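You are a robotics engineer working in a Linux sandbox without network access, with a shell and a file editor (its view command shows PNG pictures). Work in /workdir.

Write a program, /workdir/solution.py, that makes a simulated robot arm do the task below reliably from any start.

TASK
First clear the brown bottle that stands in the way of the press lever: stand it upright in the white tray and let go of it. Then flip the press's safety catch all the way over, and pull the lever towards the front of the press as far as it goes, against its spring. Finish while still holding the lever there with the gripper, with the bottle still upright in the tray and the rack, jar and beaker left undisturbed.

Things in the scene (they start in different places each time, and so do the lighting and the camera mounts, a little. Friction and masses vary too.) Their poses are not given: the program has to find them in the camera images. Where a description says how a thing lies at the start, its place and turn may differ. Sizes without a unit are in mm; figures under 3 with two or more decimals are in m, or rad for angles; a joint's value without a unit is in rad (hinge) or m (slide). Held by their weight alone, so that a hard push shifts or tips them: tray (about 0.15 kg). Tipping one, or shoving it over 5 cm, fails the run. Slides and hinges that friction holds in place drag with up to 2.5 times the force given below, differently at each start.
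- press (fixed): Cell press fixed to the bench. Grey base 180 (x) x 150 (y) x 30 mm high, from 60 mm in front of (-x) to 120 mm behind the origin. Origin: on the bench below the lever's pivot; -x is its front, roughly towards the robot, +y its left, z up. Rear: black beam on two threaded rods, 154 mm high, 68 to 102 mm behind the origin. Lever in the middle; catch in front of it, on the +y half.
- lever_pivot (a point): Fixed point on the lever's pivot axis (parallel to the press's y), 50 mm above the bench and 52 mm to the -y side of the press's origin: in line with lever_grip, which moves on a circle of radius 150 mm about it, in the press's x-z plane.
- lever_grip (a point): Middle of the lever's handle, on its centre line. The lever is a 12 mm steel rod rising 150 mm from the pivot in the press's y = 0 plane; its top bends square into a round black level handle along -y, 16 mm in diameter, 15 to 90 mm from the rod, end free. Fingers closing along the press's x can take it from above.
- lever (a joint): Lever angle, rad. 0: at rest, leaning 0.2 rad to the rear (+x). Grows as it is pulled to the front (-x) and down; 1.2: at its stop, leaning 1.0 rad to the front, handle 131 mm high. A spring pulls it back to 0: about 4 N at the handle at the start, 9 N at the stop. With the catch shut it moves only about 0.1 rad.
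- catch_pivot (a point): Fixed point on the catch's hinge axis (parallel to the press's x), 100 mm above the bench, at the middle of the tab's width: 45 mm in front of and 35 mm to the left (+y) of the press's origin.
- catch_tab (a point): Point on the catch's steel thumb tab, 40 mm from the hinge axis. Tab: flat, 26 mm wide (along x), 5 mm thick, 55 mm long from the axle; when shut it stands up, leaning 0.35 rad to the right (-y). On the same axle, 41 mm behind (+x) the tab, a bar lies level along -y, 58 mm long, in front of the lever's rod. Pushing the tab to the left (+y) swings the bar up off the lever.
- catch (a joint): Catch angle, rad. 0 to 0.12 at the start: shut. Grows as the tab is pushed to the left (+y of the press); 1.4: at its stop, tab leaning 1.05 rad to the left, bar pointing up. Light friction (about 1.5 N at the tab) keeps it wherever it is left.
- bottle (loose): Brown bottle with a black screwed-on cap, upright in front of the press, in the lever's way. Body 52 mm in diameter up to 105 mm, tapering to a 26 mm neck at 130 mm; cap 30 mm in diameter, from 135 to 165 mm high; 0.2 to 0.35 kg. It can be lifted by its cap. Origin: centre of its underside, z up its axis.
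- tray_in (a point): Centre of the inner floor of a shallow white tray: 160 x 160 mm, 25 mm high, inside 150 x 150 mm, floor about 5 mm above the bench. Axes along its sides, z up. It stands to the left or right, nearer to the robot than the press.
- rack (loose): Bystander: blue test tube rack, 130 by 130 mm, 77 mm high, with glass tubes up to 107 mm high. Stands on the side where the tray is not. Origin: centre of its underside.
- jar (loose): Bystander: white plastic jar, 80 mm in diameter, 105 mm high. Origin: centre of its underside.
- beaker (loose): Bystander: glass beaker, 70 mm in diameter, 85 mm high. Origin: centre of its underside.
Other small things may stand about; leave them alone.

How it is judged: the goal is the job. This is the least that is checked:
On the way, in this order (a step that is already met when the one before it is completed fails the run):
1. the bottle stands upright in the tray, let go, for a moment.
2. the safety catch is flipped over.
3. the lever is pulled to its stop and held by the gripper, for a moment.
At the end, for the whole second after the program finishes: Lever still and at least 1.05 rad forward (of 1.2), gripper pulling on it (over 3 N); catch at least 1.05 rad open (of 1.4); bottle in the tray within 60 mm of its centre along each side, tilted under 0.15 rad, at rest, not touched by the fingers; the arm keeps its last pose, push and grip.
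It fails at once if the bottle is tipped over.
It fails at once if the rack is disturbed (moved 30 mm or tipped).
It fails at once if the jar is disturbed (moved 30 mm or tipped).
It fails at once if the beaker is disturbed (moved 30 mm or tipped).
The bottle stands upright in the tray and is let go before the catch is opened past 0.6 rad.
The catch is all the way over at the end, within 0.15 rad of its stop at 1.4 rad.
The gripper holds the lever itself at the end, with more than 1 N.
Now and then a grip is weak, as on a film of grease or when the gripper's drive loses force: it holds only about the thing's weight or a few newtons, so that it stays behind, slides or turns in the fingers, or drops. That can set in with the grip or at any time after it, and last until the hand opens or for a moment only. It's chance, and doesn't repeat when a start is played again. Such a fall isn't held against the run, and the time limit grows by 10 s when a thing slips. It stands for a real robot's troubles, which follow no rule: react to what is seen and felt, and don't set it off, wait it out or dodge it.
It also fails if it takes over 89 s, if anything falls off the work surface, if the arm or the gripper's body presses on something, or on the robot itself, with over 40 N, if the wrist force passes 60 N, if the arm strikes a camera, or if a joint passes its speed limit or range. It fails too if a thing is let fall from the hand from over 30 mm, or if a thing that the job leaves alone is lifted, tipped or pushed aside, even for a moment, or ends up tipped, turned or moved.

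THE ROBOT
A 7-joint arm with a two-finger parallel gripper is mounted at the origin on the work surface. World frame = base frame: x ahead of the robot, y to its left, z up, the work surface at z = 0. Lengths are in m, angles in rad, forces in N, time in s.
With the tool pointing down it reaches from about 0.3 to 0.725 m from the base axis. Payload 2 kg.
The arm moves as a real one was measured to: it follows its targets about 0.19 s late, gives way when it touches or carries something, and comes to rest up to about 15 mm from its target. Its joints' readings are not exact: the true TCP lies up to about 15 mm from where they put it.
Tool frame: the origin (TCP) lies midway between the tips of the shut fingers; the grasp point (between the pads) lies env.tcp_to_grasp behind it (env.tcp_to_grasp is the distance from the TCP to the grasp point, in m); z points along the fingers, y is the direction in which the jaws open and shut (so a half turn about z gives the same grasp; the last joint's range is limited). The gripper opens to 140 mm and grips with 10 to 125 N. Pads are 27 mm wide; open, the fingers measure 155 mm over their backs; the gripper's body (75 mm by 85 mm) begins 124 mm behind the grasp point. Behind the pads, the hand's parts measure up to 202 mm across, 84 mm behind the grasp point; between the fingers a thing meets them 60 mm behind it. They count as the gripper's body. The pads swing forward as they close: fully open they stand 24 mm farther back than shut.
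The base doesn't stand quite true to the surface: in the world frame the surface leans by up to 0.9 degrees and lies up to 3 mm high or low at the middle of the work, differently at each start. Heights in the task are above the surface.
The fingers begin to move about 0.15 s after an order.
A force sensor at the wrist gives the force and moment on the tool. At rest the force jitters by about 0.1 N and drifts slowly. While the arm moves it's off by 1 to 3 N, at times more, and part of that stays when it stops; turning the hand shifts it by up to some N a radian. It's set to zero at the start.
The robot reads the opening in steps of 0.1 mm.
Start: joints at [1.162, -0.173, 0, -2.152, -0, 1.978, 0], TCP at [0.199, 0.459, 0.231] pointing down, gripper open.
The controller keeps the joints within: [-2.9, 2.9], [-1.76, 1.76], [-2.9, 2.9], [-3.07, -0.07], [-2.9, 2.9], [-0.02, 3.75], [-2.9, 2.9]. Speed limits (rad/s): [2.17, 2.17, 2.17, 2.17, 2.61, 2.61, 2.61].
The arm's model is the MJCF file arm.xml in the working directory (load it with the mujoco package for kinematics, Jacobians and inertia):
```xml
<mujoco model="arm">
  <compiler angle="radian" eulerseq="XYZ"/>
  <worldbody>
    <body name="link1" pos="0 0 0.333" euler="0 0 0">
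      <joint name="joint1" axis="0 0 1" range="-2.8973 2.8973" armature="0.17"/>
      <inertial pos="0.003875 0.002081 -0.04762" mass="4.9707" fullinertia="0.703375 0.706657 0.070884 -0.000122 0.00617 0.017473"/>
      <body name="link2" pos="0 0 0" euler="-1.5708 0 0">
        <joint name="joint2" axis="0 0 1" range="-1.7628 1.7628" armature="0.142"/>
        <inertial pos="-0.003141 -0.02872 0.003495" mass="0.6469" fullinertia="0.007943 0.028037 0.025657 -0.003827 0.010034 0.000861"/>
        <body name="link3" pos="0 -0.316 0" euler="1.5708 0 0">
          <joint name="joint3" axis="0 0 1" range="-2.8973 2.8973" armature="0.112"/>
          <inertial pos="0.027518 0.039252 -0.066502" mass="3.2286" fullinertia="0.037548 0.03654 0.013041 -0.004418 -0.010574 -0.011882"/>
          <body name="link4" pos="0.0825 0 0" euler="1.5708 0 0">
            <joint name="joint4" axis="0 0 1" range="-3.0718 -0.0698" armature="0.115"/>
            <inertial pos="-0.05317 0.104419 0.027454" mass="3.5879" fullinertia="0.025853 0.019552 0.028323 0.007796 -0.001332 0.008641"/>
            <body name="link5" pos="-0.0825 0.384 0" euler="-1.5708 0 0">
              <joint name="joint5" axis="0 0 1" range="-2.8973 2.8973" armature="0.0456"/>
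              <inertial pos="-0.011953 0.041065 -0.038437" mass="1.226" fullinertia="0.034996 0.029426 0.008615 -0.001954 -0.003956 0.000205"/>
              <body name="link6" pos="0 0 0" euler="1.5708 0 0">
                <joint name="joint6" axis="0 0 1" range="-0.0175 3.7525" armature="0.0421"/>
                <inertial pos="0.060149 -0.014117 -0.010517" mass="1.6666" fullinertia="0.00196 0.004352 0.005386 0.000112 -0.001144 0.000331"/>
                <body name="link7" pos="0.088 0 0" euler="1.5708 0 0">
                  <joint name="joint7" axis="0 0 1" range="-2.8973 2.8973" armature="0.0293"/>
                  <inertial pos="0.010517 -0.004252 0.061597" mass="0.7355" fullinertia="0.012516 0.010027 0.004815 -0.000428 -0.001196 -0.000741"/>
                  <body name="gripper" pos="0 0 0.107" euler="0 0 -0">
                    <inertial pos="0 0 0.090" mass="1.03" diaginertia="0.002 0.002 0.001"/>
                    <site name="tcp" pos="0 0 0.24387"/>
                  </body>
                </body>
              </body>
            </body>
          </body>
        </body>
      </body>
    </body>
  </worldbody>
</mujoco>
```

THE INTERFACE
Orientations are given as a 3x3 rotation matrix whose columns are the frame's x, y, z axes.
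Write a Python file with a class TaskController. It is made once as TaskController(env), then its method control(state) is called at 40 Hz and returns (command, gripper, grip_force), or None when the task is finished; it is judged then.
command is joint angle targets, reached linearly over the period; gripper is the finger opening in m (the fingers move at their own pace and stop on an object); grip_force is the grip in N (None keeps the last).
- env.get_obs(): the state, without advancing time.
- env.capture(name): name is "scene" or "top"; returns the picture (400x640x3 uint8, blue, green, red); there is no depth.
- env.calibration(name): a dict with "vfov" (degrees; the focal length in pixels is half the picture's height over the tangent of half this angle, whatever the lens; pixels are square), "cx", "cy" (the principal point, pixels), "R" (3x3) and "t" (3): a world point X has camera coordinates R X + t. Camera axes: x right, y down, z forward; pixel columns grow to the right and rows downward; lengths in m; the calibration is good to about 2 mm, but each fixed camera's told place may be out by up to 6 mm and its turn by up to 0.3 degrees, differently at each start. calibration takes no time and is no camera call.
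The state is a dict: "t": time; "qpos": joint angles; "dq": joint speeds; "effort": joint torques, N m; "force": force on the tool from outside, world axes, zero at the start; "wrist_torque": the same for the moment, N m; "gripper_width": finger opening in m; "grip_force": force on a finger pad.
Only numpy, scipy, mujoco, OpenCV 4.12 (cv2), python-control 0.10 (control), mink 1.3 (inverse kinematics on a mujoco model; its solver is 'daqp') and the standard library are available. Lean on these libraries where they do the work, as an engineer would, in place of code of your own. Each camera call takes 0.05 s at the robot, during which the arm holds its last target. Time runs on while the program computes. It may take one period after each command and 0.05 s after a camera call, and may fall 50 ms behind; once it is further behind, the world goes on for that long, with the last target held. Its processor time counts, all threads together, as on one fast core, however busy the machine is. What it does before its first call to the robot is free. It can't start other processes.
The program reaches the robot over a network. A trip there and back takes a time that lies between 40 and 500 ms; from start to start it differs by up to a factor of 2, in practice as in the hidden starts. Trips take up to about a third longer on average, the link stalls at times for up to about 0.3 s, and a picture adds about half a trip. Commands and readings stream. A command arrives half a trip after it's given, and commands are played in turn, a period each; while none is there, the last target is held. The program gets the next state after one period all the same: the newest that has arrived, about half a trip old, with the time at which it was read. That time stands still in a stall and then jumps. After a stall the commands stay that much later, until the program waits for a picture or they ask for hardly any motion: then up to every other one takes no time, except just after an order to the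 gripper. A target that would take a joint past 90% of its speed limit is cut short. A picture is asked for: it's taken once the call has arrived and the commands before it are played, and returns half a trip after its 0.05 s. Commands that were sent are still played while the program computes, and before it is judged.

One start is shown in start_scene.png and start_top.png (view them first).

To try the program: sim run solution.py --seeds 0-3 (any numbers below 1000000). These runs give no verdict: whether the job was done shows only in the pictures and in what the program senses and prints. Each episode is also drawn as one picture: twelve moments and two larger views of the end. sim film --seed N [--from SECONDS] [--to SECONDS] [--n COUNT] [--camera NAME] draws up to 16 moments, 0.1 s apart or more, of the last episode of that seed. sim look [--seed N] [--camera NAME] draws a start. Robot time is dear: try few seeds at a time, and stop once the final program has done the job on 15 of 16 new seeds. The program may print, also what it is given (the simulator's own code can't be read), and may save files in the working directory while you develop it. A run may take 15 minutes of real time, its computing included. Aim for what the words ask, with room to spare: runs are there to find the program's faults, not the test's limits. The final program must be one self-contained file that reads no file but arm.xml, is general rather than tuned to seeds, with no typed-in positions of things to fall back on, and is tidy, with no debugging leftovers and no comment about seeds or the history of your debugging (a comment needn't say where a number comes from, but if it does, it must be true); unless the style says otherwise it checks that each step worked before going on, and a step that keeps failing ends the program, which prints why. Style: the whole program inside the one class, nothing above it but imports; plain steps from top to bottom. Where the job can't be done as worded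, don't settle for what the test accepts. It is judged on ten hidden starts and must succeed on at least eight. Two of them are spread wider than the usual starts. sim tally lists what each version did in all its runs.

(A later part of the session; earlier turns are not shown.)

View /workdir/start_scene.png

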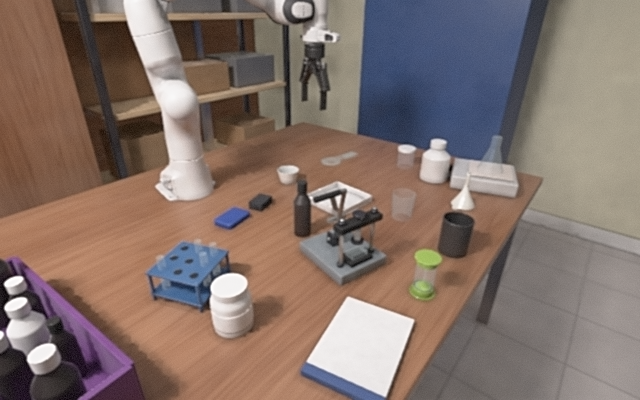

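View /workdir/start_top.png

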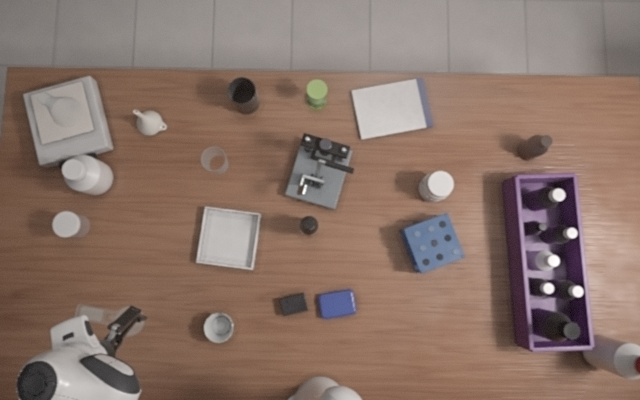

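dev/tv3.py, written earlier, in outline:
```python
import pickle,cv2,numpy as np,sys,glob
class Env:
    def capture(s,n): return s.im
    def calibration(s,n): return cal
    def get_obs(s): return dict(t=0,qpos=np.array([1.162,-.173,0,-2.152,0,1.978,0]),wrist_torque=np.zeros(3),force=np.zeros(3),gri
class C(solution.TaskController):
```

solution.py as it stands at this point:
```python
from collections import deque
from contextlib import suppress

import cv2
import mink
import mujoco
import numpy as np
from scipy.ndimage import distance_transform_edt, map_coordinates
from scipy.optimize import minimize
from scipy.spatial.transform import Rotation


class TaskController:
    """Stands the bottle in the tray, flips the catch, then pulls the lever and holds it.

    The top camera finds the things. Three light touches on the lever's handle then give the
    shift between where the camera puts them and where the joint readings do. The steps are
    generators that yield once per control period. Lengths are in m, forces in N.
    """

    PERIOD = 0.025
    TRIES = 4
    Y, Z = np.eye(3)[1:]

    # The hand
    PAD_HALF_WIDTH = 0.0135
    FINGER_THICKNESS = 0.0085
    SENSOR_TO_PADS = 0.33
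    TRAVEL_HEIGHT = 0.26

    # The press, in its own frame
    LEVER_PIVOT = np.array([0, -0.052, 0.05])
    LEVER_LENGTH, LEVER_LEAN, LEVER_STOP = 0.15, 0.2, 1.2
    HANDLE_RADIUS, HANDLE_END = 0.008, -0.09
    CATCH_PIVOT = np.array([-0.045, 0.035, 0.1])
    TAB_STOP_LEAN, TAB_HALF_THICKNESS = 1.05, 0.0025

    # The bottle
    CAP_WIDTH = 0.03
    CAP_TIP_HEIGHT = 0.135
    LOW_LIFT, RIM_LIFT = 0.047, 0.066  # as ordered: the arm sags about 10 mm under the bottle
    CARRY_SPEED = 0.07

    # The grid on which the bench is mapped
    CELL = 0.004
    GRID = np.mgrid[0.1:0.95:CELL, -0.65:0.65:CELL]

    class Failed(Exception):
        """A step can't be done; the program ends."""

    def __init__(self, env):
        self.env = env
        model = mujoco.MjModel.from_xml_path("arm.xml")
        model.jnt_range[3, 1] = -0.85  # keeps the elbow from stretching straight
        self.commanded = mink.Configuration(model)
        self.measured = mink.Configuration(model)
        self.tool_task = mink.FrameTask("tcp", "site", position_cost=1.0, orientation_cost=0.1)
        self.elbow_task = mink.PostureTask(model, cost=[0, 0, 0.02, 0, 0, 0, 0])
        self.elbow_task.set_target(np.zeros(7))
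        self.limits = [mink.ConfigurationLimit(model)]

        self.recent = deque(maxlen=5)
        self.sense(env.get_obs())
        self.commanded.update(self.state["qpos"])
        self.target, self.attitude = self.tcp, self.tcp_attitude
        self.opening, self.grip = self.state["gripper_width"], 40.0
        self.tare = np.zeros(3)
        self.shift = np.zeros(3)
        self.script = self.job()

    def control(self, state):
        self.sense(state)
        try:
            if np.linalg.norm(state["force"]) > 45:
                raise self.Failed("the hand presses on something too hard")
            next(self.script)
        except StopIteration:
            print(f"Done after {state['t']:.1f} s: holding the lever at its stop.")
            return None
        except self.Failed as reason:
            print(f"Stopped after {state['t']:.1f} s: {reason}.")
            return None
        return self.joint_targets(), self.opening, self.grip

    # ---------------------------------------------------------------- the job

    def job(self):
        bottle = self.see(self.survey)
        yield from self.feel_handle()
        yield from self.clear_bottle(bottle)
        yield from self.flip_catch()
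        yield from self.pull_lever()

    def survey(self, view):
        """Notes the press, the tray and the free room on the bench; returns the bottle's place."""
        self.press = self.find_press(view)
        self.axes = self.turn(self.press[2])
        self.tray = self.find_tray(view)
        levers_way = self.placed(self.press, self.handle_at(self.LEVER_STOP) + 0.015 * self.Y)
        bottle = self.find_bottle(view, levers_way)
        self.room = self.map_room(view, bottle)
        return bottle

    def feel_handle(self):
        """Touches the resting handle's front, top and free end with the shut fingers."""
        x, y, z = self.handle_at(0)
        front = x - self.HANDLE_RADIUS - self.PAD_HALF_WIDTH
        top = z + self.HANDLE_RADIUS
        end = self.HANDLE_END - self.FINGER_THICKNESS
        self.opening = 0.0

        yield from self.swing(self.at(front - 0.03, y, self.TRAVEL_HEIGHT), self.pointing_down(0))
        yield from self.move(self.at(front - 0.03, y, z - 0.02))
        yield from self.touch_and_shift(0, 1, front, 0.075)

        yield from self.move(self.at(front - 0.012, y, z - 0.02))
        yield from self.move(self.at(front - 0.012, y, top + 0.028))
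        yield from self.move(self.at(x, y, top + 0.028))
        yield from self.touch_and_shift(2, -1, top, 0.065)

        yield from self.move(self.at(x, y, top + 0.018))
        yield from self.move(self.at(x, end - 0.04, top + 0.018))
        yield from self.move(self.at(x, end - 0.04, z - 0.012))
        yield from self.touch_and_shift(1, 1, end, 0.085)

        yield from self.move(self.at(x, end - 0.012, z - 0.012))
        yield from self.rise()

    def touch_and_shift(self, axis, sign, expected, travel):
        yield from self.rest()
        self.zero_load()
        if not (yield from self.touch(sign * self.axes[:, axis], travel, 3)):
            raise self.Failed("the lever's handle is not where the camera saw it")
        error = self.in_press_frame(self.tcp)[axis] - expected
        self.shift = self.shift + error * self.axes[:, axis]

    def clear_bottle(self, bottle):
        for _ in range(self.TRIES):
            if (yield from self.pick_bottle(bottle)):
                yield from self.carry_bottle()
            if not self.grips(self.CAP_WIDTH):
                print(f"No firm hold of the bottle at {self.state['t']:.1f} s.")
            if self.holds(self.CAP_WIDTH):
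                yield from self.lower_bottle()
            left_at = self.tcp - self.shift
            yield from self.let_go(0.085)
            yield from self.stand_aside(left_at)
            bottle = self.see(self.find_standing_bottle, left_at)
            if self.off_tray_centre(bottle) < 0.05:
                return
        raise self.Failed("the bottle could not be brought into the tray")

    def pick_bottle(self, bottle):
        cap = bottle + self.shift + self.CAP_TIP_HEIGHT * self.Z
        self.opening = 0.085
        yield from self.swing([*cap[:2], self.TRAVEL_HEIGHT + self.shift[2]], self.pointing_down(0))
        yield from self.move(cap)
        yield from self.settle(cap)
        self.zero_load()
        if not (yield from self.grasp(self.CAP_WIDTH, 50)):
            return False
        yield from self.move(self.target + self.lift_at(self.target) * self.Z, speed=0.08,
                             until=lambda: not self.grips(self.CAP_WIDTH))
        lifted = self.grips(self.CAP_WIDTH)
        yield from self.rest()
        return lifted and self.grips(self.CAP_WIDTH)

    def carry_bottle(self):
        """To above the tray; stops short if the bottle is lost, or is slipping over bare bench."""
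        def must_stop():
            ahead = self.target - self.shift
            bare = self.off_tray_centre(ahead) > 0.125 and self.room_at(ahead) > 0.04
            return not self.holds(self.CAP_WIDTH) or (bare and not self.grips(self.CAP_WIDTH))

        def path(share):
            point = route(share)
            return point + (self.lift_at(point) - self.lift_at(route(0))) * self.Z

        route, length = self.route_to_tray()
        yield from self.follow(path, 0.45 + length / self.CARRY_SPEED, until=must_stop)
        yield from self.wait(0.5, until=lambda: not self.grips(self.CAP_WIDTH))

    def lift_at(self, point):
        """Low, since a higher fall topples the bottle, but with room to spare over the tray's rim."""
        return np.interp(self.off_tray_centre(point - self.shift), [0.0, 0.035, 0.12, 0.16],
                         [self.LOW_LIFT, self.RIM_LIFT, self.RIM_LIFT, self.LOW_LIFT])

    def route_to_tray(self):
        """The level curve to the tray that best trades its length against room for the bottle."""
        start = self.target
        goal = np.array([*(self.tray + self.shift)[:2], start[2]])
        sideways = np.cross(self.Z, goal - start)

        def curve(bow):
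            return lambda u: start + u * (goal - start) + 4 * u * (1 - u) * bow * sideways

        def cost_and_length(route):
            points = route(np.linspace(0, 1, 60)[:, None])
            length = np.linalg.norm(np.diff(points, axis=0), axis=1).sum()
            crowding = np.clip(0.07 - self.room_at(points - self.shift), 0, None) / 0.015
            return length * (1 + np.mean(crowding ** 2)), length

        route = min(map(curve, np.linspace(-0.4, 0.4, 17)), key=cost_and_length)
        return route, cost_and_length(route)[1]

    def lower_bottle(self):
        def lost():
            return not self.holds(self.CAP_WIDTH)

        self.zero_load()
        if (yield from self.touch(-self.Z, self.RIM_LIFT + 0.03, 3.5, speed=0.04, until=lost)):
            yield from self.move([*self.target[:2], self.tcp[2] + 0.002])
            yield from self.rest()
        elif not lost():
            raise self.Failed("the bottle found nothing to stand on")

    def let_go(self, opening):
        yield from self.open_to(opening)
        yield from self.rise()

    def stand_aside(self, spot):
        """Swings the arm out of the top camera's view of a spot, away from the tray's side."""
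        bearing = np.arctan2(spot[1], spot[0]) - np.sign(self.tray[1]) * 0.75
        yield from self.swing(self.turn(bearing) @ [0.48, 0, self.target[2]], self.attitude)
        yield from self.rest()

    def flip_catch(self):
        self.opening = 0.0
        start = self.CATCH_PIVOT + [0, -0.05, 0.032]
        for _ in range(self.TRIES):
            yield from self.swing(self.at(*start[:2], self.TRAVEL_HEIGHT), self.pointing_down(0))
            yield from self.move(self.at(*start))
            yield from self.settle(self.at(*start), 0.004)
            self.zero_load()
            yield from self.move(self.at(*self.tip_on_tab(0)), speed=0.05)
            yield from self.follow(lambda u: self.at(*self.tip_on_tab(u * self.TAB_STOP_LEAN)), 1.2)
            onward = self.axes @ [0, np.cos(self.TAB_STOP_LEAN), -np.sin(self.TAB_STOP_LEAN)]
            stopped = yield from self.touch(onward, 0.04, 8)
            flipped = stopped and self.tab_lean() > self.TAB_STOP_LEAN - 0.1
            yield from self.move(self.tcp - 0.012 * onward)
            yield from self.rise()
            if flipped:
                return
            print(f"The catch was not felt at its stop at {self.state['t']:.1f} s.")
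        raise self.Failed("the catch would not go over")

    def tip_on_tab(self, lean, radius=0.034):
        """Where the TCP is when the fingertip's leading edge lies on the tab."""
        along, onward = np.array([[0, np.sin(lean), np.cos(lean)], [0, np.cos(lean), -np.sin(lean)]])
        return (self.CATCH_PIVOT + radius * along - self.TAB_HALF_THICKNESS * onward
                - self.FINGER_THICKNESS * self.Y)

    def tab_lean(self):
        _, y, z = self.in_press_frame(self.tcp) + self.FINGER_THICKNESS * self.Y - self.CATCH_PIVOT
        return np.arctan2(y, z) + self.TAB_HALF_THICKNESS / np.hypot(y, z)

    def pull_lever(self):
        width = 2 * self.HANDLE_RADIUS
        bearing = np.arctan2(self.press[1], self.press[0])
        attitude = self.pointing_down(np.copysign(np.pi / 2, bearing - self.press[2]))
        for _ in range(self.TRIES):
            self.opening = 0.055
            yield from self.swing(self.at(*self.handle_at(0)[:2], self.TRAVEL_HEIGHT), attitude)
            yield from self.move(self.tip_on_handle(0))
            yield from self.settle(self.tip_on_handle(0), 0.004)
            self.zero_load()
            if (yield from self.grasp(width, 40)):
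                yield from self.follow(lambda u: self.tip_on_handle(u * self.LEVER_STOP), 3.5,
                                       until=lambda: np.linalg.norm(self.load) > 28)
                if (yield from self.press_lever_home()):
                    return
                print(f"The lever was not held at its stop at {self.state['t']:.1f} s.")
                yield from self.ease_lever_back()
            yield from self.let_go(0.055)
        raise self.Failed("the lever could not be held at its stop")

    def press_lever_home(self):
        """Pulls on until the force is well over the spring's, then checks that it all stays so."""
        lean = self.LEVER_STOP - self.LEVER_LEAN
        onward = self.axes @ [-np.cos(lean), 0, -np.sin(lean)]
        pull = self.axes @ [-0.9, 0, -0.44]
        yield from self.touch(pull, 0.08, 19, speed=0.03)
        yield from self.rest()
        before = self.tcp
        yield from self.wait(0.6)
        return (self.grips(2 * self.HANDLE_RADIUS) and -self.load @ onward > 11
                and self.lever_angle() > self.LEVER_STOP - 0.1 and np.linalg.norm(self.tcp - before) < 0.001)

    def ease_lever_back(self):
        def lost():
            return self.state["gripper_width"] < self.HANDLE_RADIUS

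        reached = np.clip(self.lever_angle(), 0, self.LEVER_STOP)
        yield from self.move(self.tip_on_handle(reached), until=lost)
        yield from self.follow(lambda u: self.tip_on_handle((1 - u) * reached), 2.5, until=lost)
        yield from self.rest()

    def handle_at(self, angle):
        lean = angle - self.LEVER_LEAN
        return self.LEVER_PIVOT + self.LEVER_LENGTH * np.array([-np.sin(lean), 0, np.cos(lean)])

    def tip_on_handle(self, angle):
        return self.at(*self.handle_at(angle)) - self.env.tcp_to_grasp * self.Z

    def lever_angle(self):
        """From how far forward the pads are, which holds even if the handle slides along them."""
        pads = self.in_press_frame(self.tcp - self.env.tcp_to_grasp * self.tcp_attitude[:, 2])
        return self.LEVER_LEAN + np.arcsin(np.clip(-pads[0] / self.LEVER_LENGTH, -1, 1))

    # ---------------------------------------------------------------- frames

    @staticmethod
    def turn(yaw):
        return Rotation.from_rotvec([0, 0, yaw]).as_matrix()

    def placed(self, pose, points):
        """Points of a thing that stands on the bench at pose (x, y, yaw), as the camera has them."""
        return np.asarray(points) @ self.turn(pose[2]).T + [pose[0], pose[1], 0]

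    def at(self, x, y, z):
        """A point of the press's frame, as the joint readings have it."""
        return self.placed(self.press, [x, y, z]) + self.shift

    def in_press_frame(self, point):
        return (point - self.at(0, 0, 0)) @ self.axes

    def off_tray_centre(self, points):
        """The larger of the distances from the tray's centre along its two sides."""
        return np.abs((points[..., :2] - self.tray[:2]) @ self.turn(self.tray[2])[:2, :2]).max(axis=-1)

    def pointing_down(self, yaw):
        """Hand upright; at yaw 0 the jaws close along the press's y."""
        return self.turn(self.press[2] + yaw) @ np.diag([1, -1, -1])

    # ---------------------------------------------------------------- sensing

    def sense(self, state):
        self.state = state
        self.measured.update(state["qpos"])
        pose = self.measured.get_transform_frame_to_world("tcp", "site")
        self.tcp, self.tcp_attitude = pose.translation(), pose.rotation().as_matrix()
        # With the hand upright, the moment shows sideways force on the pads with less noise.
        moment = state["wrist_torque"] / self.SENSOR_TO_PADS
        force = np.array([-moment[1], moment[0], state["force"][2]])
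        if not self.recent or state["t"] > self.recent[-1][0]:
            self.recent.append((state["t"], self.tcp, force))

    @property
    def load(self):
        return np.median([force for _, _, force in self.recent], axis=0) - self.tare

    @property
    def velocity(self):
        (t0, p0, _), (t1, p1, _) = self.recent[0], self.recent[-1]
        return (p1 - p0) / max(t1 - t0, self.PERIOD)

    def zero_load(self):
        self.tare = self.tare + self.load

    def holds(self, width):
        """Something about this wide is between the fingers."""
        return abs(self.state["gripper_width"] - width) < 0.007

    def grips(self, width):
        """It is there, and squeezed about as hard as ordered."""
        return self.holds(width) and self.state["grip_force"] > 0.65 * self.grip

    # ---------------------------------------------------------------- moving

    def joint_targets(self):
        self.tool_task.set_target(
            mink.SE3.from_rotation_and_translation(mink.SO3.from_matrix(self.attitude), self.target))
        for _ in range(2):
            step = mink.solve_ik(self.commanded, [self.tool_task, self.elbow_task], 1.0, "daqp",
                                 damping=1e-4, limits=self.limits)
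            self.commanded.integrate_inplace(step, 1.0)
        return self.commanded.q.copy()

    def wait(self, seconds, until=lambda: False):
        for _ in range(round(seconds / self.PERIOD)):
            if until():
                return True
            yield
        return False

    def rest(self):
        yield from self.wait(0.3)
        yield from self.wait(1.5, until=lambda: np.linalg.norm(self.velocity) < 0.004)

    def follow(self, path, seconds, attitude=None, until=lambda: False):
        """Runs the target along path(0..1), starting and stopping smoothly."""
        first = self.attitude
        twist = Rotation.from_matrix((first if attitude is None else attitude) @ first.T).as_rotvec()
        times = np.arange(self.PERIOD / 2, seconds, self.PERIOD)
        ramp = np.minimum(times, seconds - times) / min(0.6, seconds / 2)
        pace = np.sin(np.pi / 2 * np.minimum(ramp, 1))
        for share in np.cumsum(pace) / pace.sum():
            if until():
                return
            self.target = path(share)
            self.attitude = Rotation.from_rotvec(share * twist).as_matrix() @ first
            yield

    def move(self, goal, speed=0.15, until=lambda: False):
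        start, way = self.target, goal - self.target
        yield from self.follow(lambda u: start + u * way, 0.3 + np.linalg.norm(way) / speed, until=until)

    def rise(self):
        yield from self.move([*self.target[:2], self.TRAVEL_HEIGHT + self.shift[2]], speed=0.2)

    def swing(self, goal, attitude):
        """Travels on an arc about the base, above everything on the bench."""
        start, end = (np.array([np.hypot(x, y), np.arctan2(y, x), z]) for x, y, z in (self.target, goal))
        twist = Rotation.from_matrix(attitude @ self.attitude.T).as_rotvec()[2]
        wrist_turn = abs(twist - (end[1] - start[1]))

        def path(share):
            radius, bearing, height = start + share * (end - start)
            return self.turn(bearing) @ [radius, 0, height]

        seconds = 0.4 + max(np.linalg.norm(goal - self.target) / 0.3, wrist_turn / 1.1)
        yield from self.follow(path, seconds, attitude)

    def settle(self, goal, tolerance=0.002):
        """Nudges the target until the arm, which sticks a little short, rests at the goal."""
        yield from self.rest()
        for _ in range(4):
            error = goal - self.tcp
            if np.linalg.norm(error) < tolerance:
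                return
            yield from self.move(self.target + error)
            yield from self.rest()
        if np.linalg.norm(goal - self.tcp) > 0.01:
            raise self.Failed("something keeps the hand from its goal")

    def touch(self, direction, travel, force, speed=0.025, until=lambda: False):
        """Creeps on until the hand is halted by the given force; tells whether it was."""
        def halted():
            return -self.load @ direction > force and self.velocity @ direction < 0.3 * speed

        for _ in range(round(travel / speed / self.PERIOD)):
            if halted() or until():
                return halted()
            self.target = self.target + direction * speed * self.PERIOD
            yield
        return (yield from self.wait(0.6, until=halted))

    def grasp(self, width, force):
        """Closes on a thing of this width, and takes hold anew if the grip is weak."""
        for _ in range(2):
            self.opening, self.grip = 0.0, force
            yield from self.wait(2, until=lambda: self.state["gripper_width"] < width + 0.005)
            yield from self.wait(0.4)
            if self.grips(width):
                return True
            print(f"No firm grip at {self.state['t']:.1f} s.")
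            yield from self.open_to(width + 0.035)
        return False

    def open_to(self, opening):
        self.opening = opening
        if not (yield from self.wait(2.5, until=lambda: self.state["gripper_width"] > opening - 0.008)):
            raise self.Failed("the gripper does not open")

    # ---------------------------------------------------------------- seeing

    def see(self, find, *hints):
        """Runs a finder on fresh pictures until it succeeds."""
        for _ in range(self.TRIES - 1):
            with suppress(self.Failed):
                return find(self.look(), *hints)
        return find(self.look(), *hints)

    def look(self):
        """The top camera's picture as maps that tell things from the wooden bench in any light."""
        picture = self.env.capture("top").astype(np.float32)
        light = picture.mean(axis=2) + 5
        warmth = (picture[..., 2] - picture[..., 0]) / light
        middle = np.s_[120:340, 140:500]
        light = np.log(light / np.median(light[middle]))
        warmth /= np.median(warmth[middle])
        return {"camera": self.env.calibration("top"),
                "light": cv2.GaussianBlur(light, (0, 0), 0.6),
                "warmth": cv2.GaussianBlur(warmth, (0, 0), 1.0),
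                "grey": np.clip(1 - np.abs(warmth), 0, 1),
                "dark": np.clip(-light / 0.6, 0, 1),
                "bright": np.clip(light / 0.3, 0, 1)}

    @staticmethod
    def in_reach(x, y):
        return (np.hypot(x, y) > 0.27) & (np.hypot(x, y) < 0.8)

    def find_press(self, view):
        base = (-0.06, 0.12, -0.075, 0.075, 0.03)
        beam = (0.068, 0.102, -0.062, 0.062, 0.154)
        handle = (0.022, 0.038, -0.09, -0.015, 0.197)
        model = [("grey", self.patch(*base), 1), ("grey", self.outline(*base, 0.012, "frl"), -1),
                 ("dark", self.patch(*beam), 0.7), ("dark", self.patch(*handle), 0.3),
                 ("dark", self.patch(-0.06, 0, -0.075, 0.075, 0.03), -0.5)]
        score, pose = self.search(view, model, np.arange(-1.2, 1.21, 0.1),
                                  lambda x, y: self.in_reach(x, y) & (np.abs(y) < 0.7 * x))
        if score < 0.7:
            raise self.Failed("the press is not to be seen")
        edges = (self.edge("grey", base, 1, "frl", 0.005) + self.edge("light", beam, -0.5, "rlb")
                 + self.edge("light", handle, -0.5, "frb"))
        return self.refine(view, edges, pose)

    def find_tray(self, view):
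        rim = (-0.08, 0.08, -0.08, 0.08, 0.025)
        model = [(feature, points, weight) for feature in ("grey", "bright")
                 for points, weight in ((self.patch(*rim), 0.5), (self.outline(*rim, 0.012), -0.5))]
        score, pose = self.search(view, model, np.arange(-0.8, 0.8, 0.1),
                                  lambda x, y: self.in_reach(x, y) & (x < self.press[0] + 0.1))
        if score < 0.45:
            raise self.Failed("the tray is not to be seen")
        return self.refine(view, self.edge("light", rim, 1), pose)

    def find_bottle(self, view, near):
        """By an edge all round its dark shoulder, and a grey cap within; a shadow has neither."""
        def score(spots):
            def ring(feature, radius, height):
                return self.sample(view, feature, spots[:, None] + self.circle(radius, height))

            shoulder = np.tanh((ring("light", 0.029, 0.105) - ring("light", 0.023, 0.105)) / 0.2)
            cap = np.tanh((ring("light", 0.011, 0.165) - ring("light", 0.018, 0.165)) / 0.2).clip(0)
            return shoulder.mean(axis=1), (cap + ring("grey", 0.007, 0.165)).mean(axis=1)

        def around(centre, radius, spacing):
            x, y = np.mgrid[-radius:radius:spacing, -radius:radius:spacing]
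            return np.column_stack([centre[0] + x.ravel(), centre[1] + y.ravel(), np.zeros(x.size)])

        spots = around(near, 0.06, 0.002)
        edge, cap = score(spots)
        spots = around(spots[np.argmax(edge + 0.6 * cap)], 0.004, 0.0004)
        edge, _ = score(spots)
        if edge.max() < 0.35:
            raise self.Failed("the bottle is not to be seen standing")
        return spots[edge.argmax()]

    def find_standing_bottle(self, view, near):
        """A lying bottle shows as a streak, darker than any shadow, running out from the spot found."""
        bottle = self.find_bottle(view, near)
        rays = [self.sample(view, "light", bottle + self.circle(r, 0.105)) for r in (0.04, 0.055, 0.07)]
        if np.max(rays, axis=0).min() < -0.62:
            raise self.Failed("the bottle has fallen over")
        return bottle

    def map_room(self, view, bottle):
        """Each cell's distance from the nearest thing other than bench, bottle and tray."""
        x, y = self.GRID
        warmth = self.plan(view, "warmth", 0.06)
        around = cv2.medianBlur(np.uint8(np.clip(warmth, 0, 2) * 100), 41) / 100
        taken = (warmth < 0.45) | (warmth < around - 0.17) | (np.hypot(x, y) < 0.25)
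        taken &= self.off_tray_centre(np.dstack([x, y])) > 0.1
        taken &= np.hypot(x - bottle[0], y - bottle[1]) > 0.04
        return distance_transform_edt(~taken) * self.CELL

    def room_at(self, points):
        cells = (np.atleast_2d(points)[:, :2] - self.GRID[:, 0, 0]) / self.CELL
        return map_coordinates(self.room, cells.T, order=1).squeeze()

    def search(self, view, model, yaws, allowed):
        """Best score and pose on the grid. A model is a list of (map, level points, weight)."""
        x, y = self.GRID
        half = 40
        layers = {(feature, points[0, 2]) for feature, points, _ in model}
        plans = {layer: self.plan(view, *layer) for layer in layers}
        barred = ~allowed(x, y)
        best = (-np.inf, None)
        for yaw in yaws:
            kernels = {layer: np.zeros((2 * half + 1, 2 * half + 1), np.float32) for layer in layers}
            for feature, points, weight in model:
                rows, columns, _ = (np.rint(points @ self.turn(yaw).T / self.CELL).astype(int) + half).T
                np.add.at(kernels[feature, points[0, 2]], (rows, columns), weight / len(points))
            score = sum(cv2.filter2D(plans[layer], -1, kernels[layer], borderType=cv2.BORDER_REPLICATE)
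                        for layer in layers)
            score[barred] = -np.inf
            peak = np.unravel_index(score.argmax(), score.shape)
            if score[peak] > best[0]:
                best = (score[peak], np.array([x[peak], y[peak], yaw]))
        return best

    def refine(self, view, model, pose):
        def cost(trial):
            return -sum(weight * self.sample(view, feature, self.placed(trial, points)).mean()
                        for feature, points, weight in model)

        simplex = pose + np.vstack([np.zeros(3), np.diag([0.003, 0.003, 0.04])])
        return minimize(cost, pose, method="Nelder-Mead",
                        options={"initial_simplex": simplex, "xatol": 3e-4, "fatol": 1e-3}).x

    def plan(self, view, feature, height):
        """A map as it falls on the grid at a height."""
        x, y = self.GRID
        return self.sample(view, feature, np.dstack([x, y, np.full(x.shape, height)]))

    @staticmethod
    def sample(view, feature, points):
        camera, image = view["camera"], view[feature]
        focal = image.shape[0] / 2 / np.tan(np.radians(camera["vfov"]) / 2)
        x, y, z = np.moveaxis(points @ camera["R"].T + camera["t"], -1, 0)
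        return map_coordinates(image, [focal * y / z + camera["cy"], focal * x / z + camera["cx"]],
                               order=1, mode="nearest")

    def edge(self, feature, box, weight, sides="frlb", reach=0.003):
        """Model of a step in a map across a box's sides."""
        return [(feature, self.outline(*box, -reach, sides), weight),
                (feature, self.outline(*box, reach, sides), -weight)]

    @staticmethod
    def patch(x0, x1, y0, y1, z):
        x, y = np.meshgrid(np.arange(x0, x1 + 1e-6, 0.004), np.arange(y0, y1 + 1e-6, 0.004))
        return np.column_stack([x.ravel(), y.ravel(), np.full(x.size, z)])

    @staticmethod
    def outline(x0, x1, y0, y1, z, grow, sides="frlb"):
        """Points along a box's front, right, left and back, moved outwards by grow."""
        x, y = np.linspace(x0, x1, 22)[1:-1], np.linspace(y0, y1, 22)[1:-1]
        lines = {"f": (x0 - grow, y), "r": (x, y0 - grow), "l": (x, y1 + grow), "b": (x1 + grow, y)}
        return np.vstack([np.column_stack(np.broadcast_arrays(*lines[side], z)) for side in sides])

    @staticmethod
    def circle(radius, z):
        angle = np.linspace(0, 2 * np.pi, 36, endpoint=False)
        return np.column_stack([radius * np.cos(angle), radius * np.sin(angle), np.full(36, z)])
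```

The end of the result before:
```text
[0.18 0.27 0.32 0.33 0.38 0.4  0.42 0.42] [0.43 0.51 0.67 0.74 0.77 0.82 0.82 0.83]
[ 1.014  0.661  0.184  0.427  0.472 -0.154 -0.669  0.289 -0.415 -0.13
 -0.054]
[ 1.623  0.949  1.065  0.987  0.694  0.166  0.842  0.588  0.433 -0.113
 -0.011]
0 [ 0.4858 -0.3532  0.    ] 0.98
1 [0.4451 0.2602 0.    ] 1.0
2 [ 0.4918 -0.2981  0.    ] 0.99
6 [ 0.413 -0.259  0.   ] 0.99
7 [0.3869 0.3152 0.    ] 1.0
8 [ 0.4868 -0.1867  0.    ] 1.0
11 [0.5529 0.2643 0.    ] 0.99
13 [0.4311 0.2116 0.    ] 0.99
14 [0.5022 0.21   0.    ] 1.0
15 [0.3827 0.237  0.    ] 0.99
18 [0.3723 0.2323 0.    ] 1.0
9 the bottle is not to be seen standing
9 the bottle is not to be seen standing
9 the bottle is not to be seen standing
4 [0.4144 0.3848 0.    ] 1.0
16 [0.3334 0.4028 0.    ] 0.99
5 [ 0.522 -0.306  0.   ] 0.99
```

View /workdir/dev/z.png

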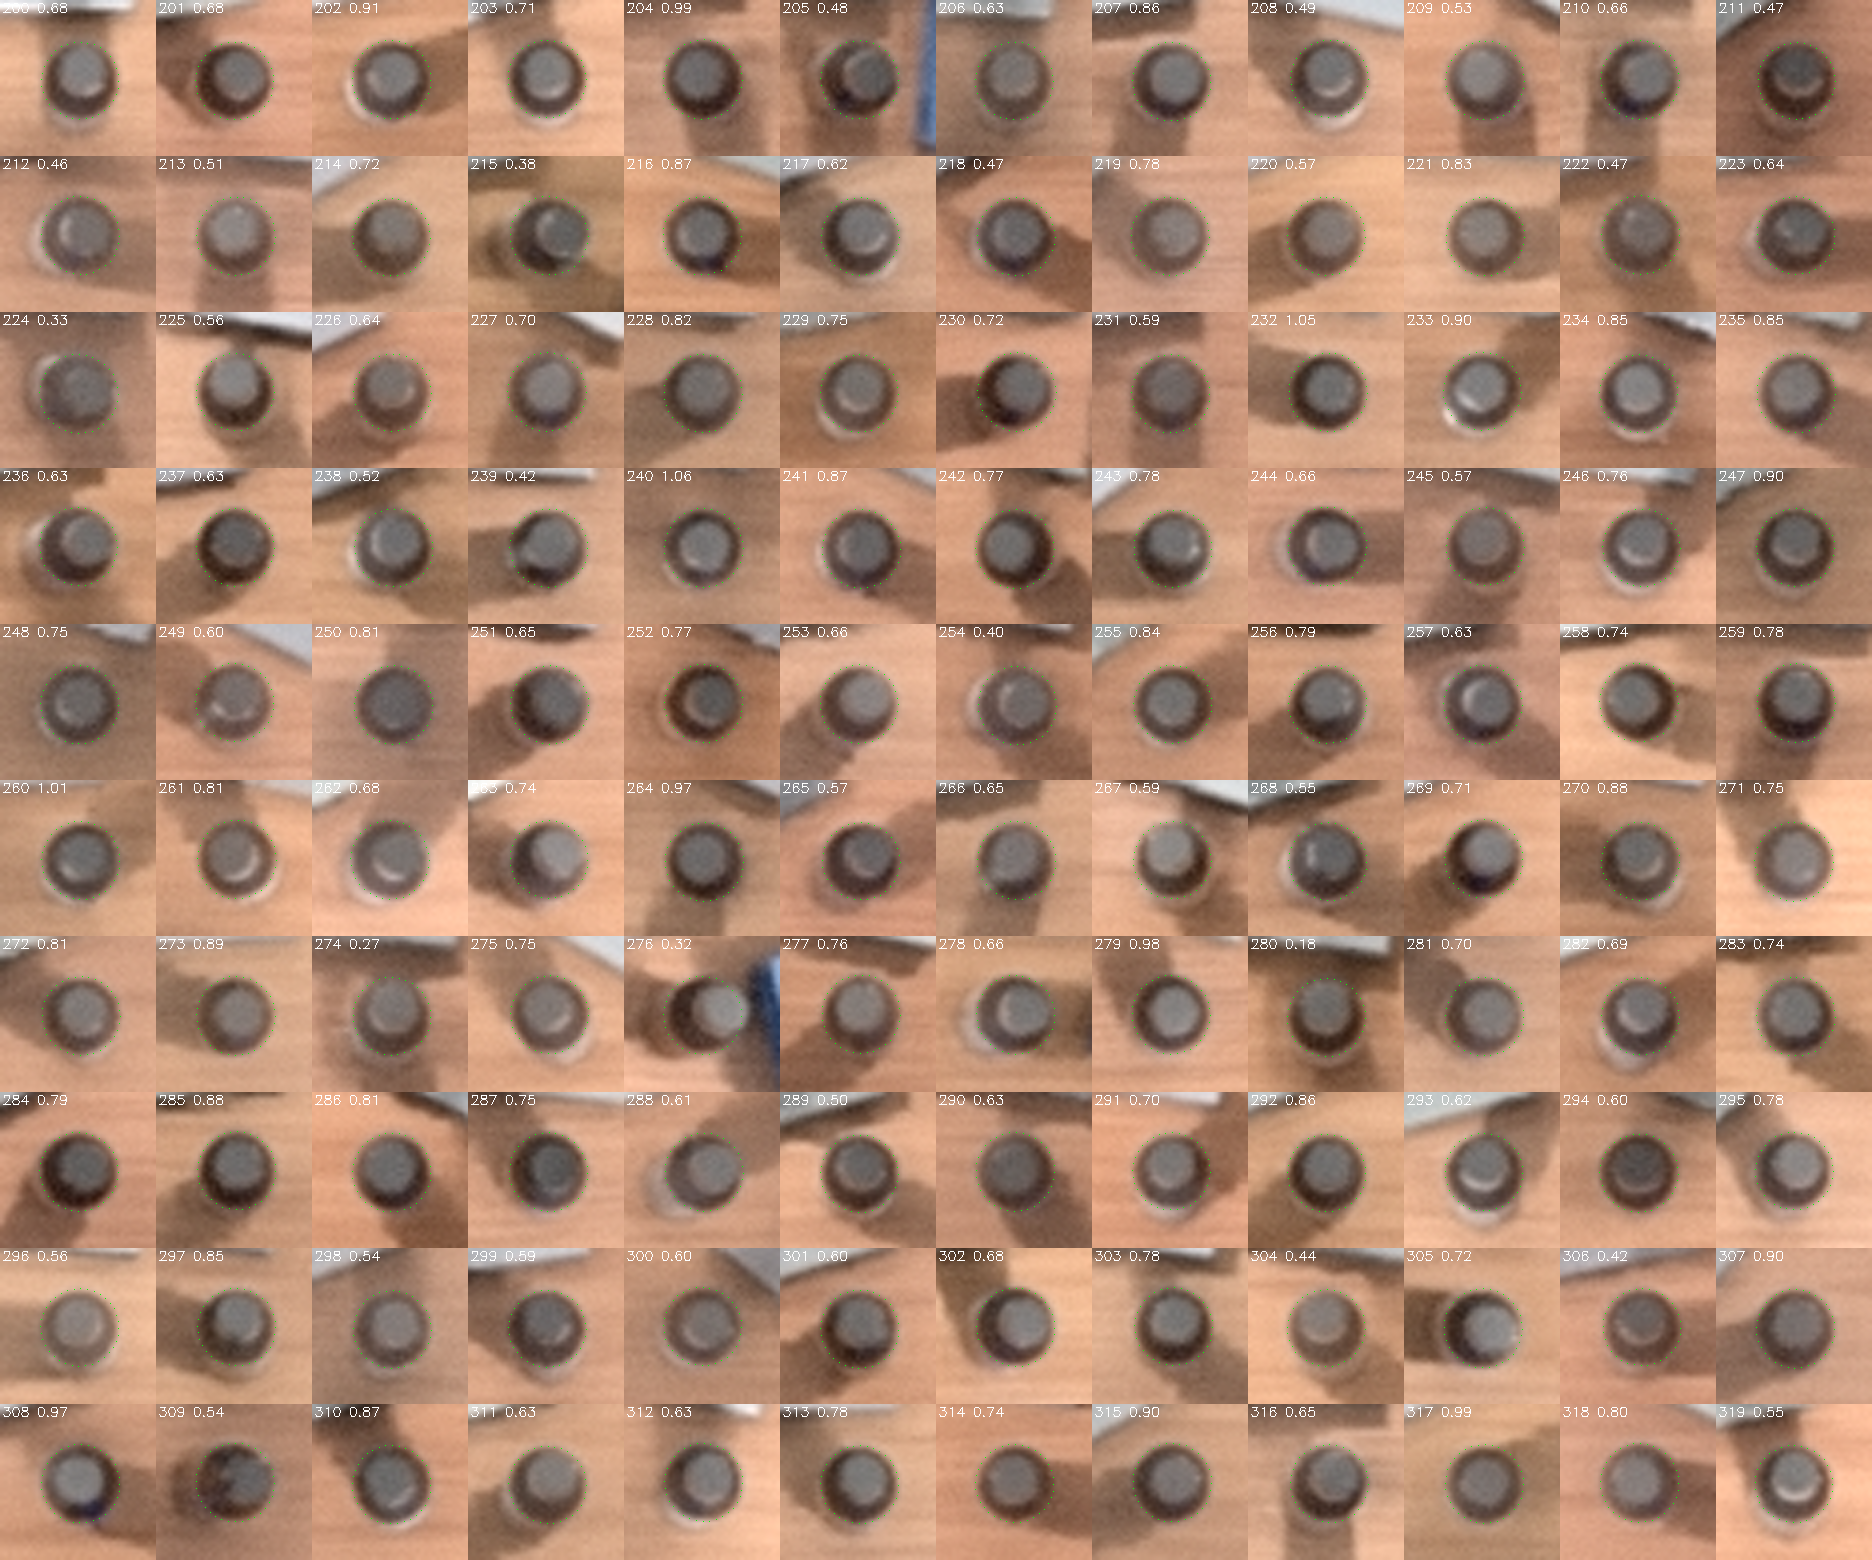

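```bash
cd /workdir; python - <<'E'
exec(open('dev/ed.py').read())
between('        if edge.max() < 0.35','    def map_room','''        bottle = spots[edge.argmax()]
        # Against the white tray, only a lying bottle lacks much of its round edge.
        if edge.max() < (0.7 if self.off_tray_centre(bottle) < 0.08 else 0.3):
            raise self.Failed("the bottle is not to be seen standing")
        return bottle

''')
rep('self.find_standing_bottle','self.find_bottle')
save()
E
cat > dev/tv4.py <<'E'
import sys; sys.path.insert(0,'dev')
from tv3 import *
v=C(Env()); T=[];S=[]
fo=200/np.tan(np.radians(cal['vfov'])/2)
pr=lambda P:(lambda q:fo*q[...,:2]/q[...,2:]+[cal['cx'],cal['cy']])(P@cal['R'].T+cal['t'])
for f in sorted(glob.glob('looks/*')):
    v.env.im=im=cv2.imread(f); v.sc=[]; b=v.survey(v.look()); v.target=b; r,l=v.route_to_tray(); P=r(np.linspace(0,1,40)[:,None])
    loc=np.array([v.in_press_frame(p) for p in P]); dx=np.maximum(np.abs(loc[:,0]-.03)-.09,0); dy=np.maximum(np.abs(loc[:,1])-.075,0)
    S.append((int(f[6:9]),v.room_at(P).min(),np.hypot(dx,dy).min(),l,l/np.linalg.norm(P[0]-P[-1]),np.hypot(*P.T[:2]).min(),*v.press,v.off_tray_centre(b),*v.in_press_frame(np.r_[v.tray[:2],0])[:2]))
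    K=2; u=pr(v.placed(v.press,[.04,-.01,.1])).astype(int); c=cv2.resize(np.clip(im[u[1]-42:u[1]+42,u[0]-42:u[0]+42]*1.4,0,255).astype('uint8'),None,fx=K,fy=K,interpolation=cv2.INTER_CUBIC)
    for box in ((-.06,.12,-.075,.075,.03),(.022,.038,-.09,-.015,.197)):
        for q in ((pr(v.placed(v.press,v.outline(*box,0)))-u+42.5)*K-.5).round().astype(int)[::2].clip(0,167): c[q[1],q[0]]=(0,255,0)
    T.append(c)
np.set_printoptions(suppress=True,linewidth=150); S=np.array(S); print(S.min(0).round(3));print(S.max(0).round(3))
for k,sg in((1,1),(2,1),(4,-1),(5,1),(6,1),(6,-1),(8,-1),(9,1)): print(k,S[np.argsort(sg*S[:,k])[:2]].round(3))
cv2.imwrite('dev/z.png',np.vstack([np.hstack(T[i*12:i*12+12]) for i in range(10)]))
for press in ([.72,.12,.5],[.72,-.12,.7],[.46,0,0],[.47,.15,-.85],[.47,-.15,.85]):
    v=C(Env()); v.press=np.array(press); v.axes=v.turn(press[2]); out=[]; mx=0
    def go(g):
        global mx
        for _ in g:
            q=v.commanded.q.copy(); mx=max(mx,np.abs(v.joint_targets()-q).max()*40)
        P=v.commanded.get_transform_frame_to_world('tcp','site'); out.append((round(1000*np.linalg.norm(P.translation()-v.target),1).item(),round(np.arccos(-P.rotation().as_matrix()[2,2]),2).item(),round(v.commanded.q[3],2).item()))
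    go(v.swing(v.at(-.02,-.052,.26),v.pointing_down(0))); go(v.move(v.at(.03,-.052,.233))); go(v.move(v.at(.03,-.14,.223)))
    go(v.swing(v.at(.03,-.052,.26),v.pointing_down(np.copysign(np.pi/2,np.arctan2(press[1],press[0])-press[2])))); go(v.move(v.at(-.18,-.052,.085)))
    print(press,out,round(mx,2))
E
python dev/tv4.py
```

View /workdir/dev/z.png

```text
[200.      0.013   0.052   0.168   1.      0.321   0.472  -0.154  -0.669   0.161  -0.394  -0.502]
[319.      0.063   0.07    0.548   1.334   0.541   0.694   0.166   0.842   0.53    0.209   0.497]
1 [[209.      0.013   0.06    0.443   1.057   0.382   0.536   0.028  -0.474   0.415   0.109  -0.365]
 [215.      0.04    0.059   0.214   1.204   0.415   0.525  -0.123   0.279   0.161  -0.252  -0.168]]
2 [[236.      0.048   0.052   0.21    1.026   0.504   0.578  -0.129   0.287   0.196  -0.135  -0.233]
 [280.      0.048   0.053   0.354   1.007   0.432   0.596   0.073  -0.091   0.323  -0.3     0.26 ]]
4 [[212.      0.059   0.068   0.319   1.334   0.381   0.561  -0.055   0.22    0.199  -0.249  -0.253]
 [219.      0.061   0.066   0.548   1.267   0.342   0.523   0.027   0.737   0.433   0.209   0.252]]
5 [[307.      0.058   0.068   0.339   1.098   0.321   0.472   0.113   0.842   0.305   0.002   0.233]
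 [219.      0.061   0.066   0.548   1.267   0.342   0.523   0.027   0.737   0.433   0.209   0.252]]
6 [[307.      0.058   0.068   0.339   1.098   0.321   0.472   0.113   0.842   0.305   0.002   0.233]
 [262.      0.05    0.059   0.168   1.026   0.427   0.491  -0.006   0.531   0.164  -0.171  -0.204]]
6 [[267.      0.056   0.061   0.248   1.      0.49    0.694   0.095  -0.278   0.205  -0.334   0.101]
 [304.      0.058   0.064   0.316   1.      0.405   0.676   0.075  -0.127   0.283  -0.394   0.143]]
8 [[307.      0.058   0.068   0.339   1.098   0.321   0.472   0.113   0.842   0.305   0.002   0.233]
 [295.      0.059   0.065   0.259   1.      0.513   0.575   0.066   0.744   0.245  -0.325  -0.206]]
9 [[215.      0.04    0.059   0.214   1.204   0.415   0.525  -0.123   0.279   0.161  -0.252  -0.168]
 [266.      0.056   0.063   0.207   1.007   0.398   0.557   0.094   0.199   0.162  -0.184   0.157]]
[0.72, 0.12, 0.5] [(0.0, 0.0, -0.94), (1.9, 0.07, -0.85), (4.1, 0.15, -0.85), (2.6, 0.09, -0.85), (0.0, 0.0, -2.04)] 1.76
[0.72, -0.12, 0.7] [(1.4, 0.05, -0.85), (2.7, 0.1, -0.85), (7.3, 0.26, -0.85), (3.4, 0.12, -0.85), (0.0, 0.0, -1.66)] 1.35
[0.46, 0, 0] [(0.0, 0.0, -2.26), (0.0, 0.0, -2.17), (0.0, 0.0, -2.14), (0.0, 0.0, -2.12), (0.0, 0.0, -3.01)] 1.13
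[0.47, 0.15, -0.85] [(0.0, 0.0, -2.28), (0.0, 0.0, -2.27), (0.0, 0.0, -2.5), (0.0, 0.0, -2.21), (0.0, 0.0, -2.68)] 1.13
[0.47, -0.15, 0.85] [(0.0, 0.0, -1.98), (0.0, 0.0, -1.97), (0.0, 0.0, -1.66), (0.0, 0.0, -1.91), (0.0, 0.0, -2.34)] 1.13
```

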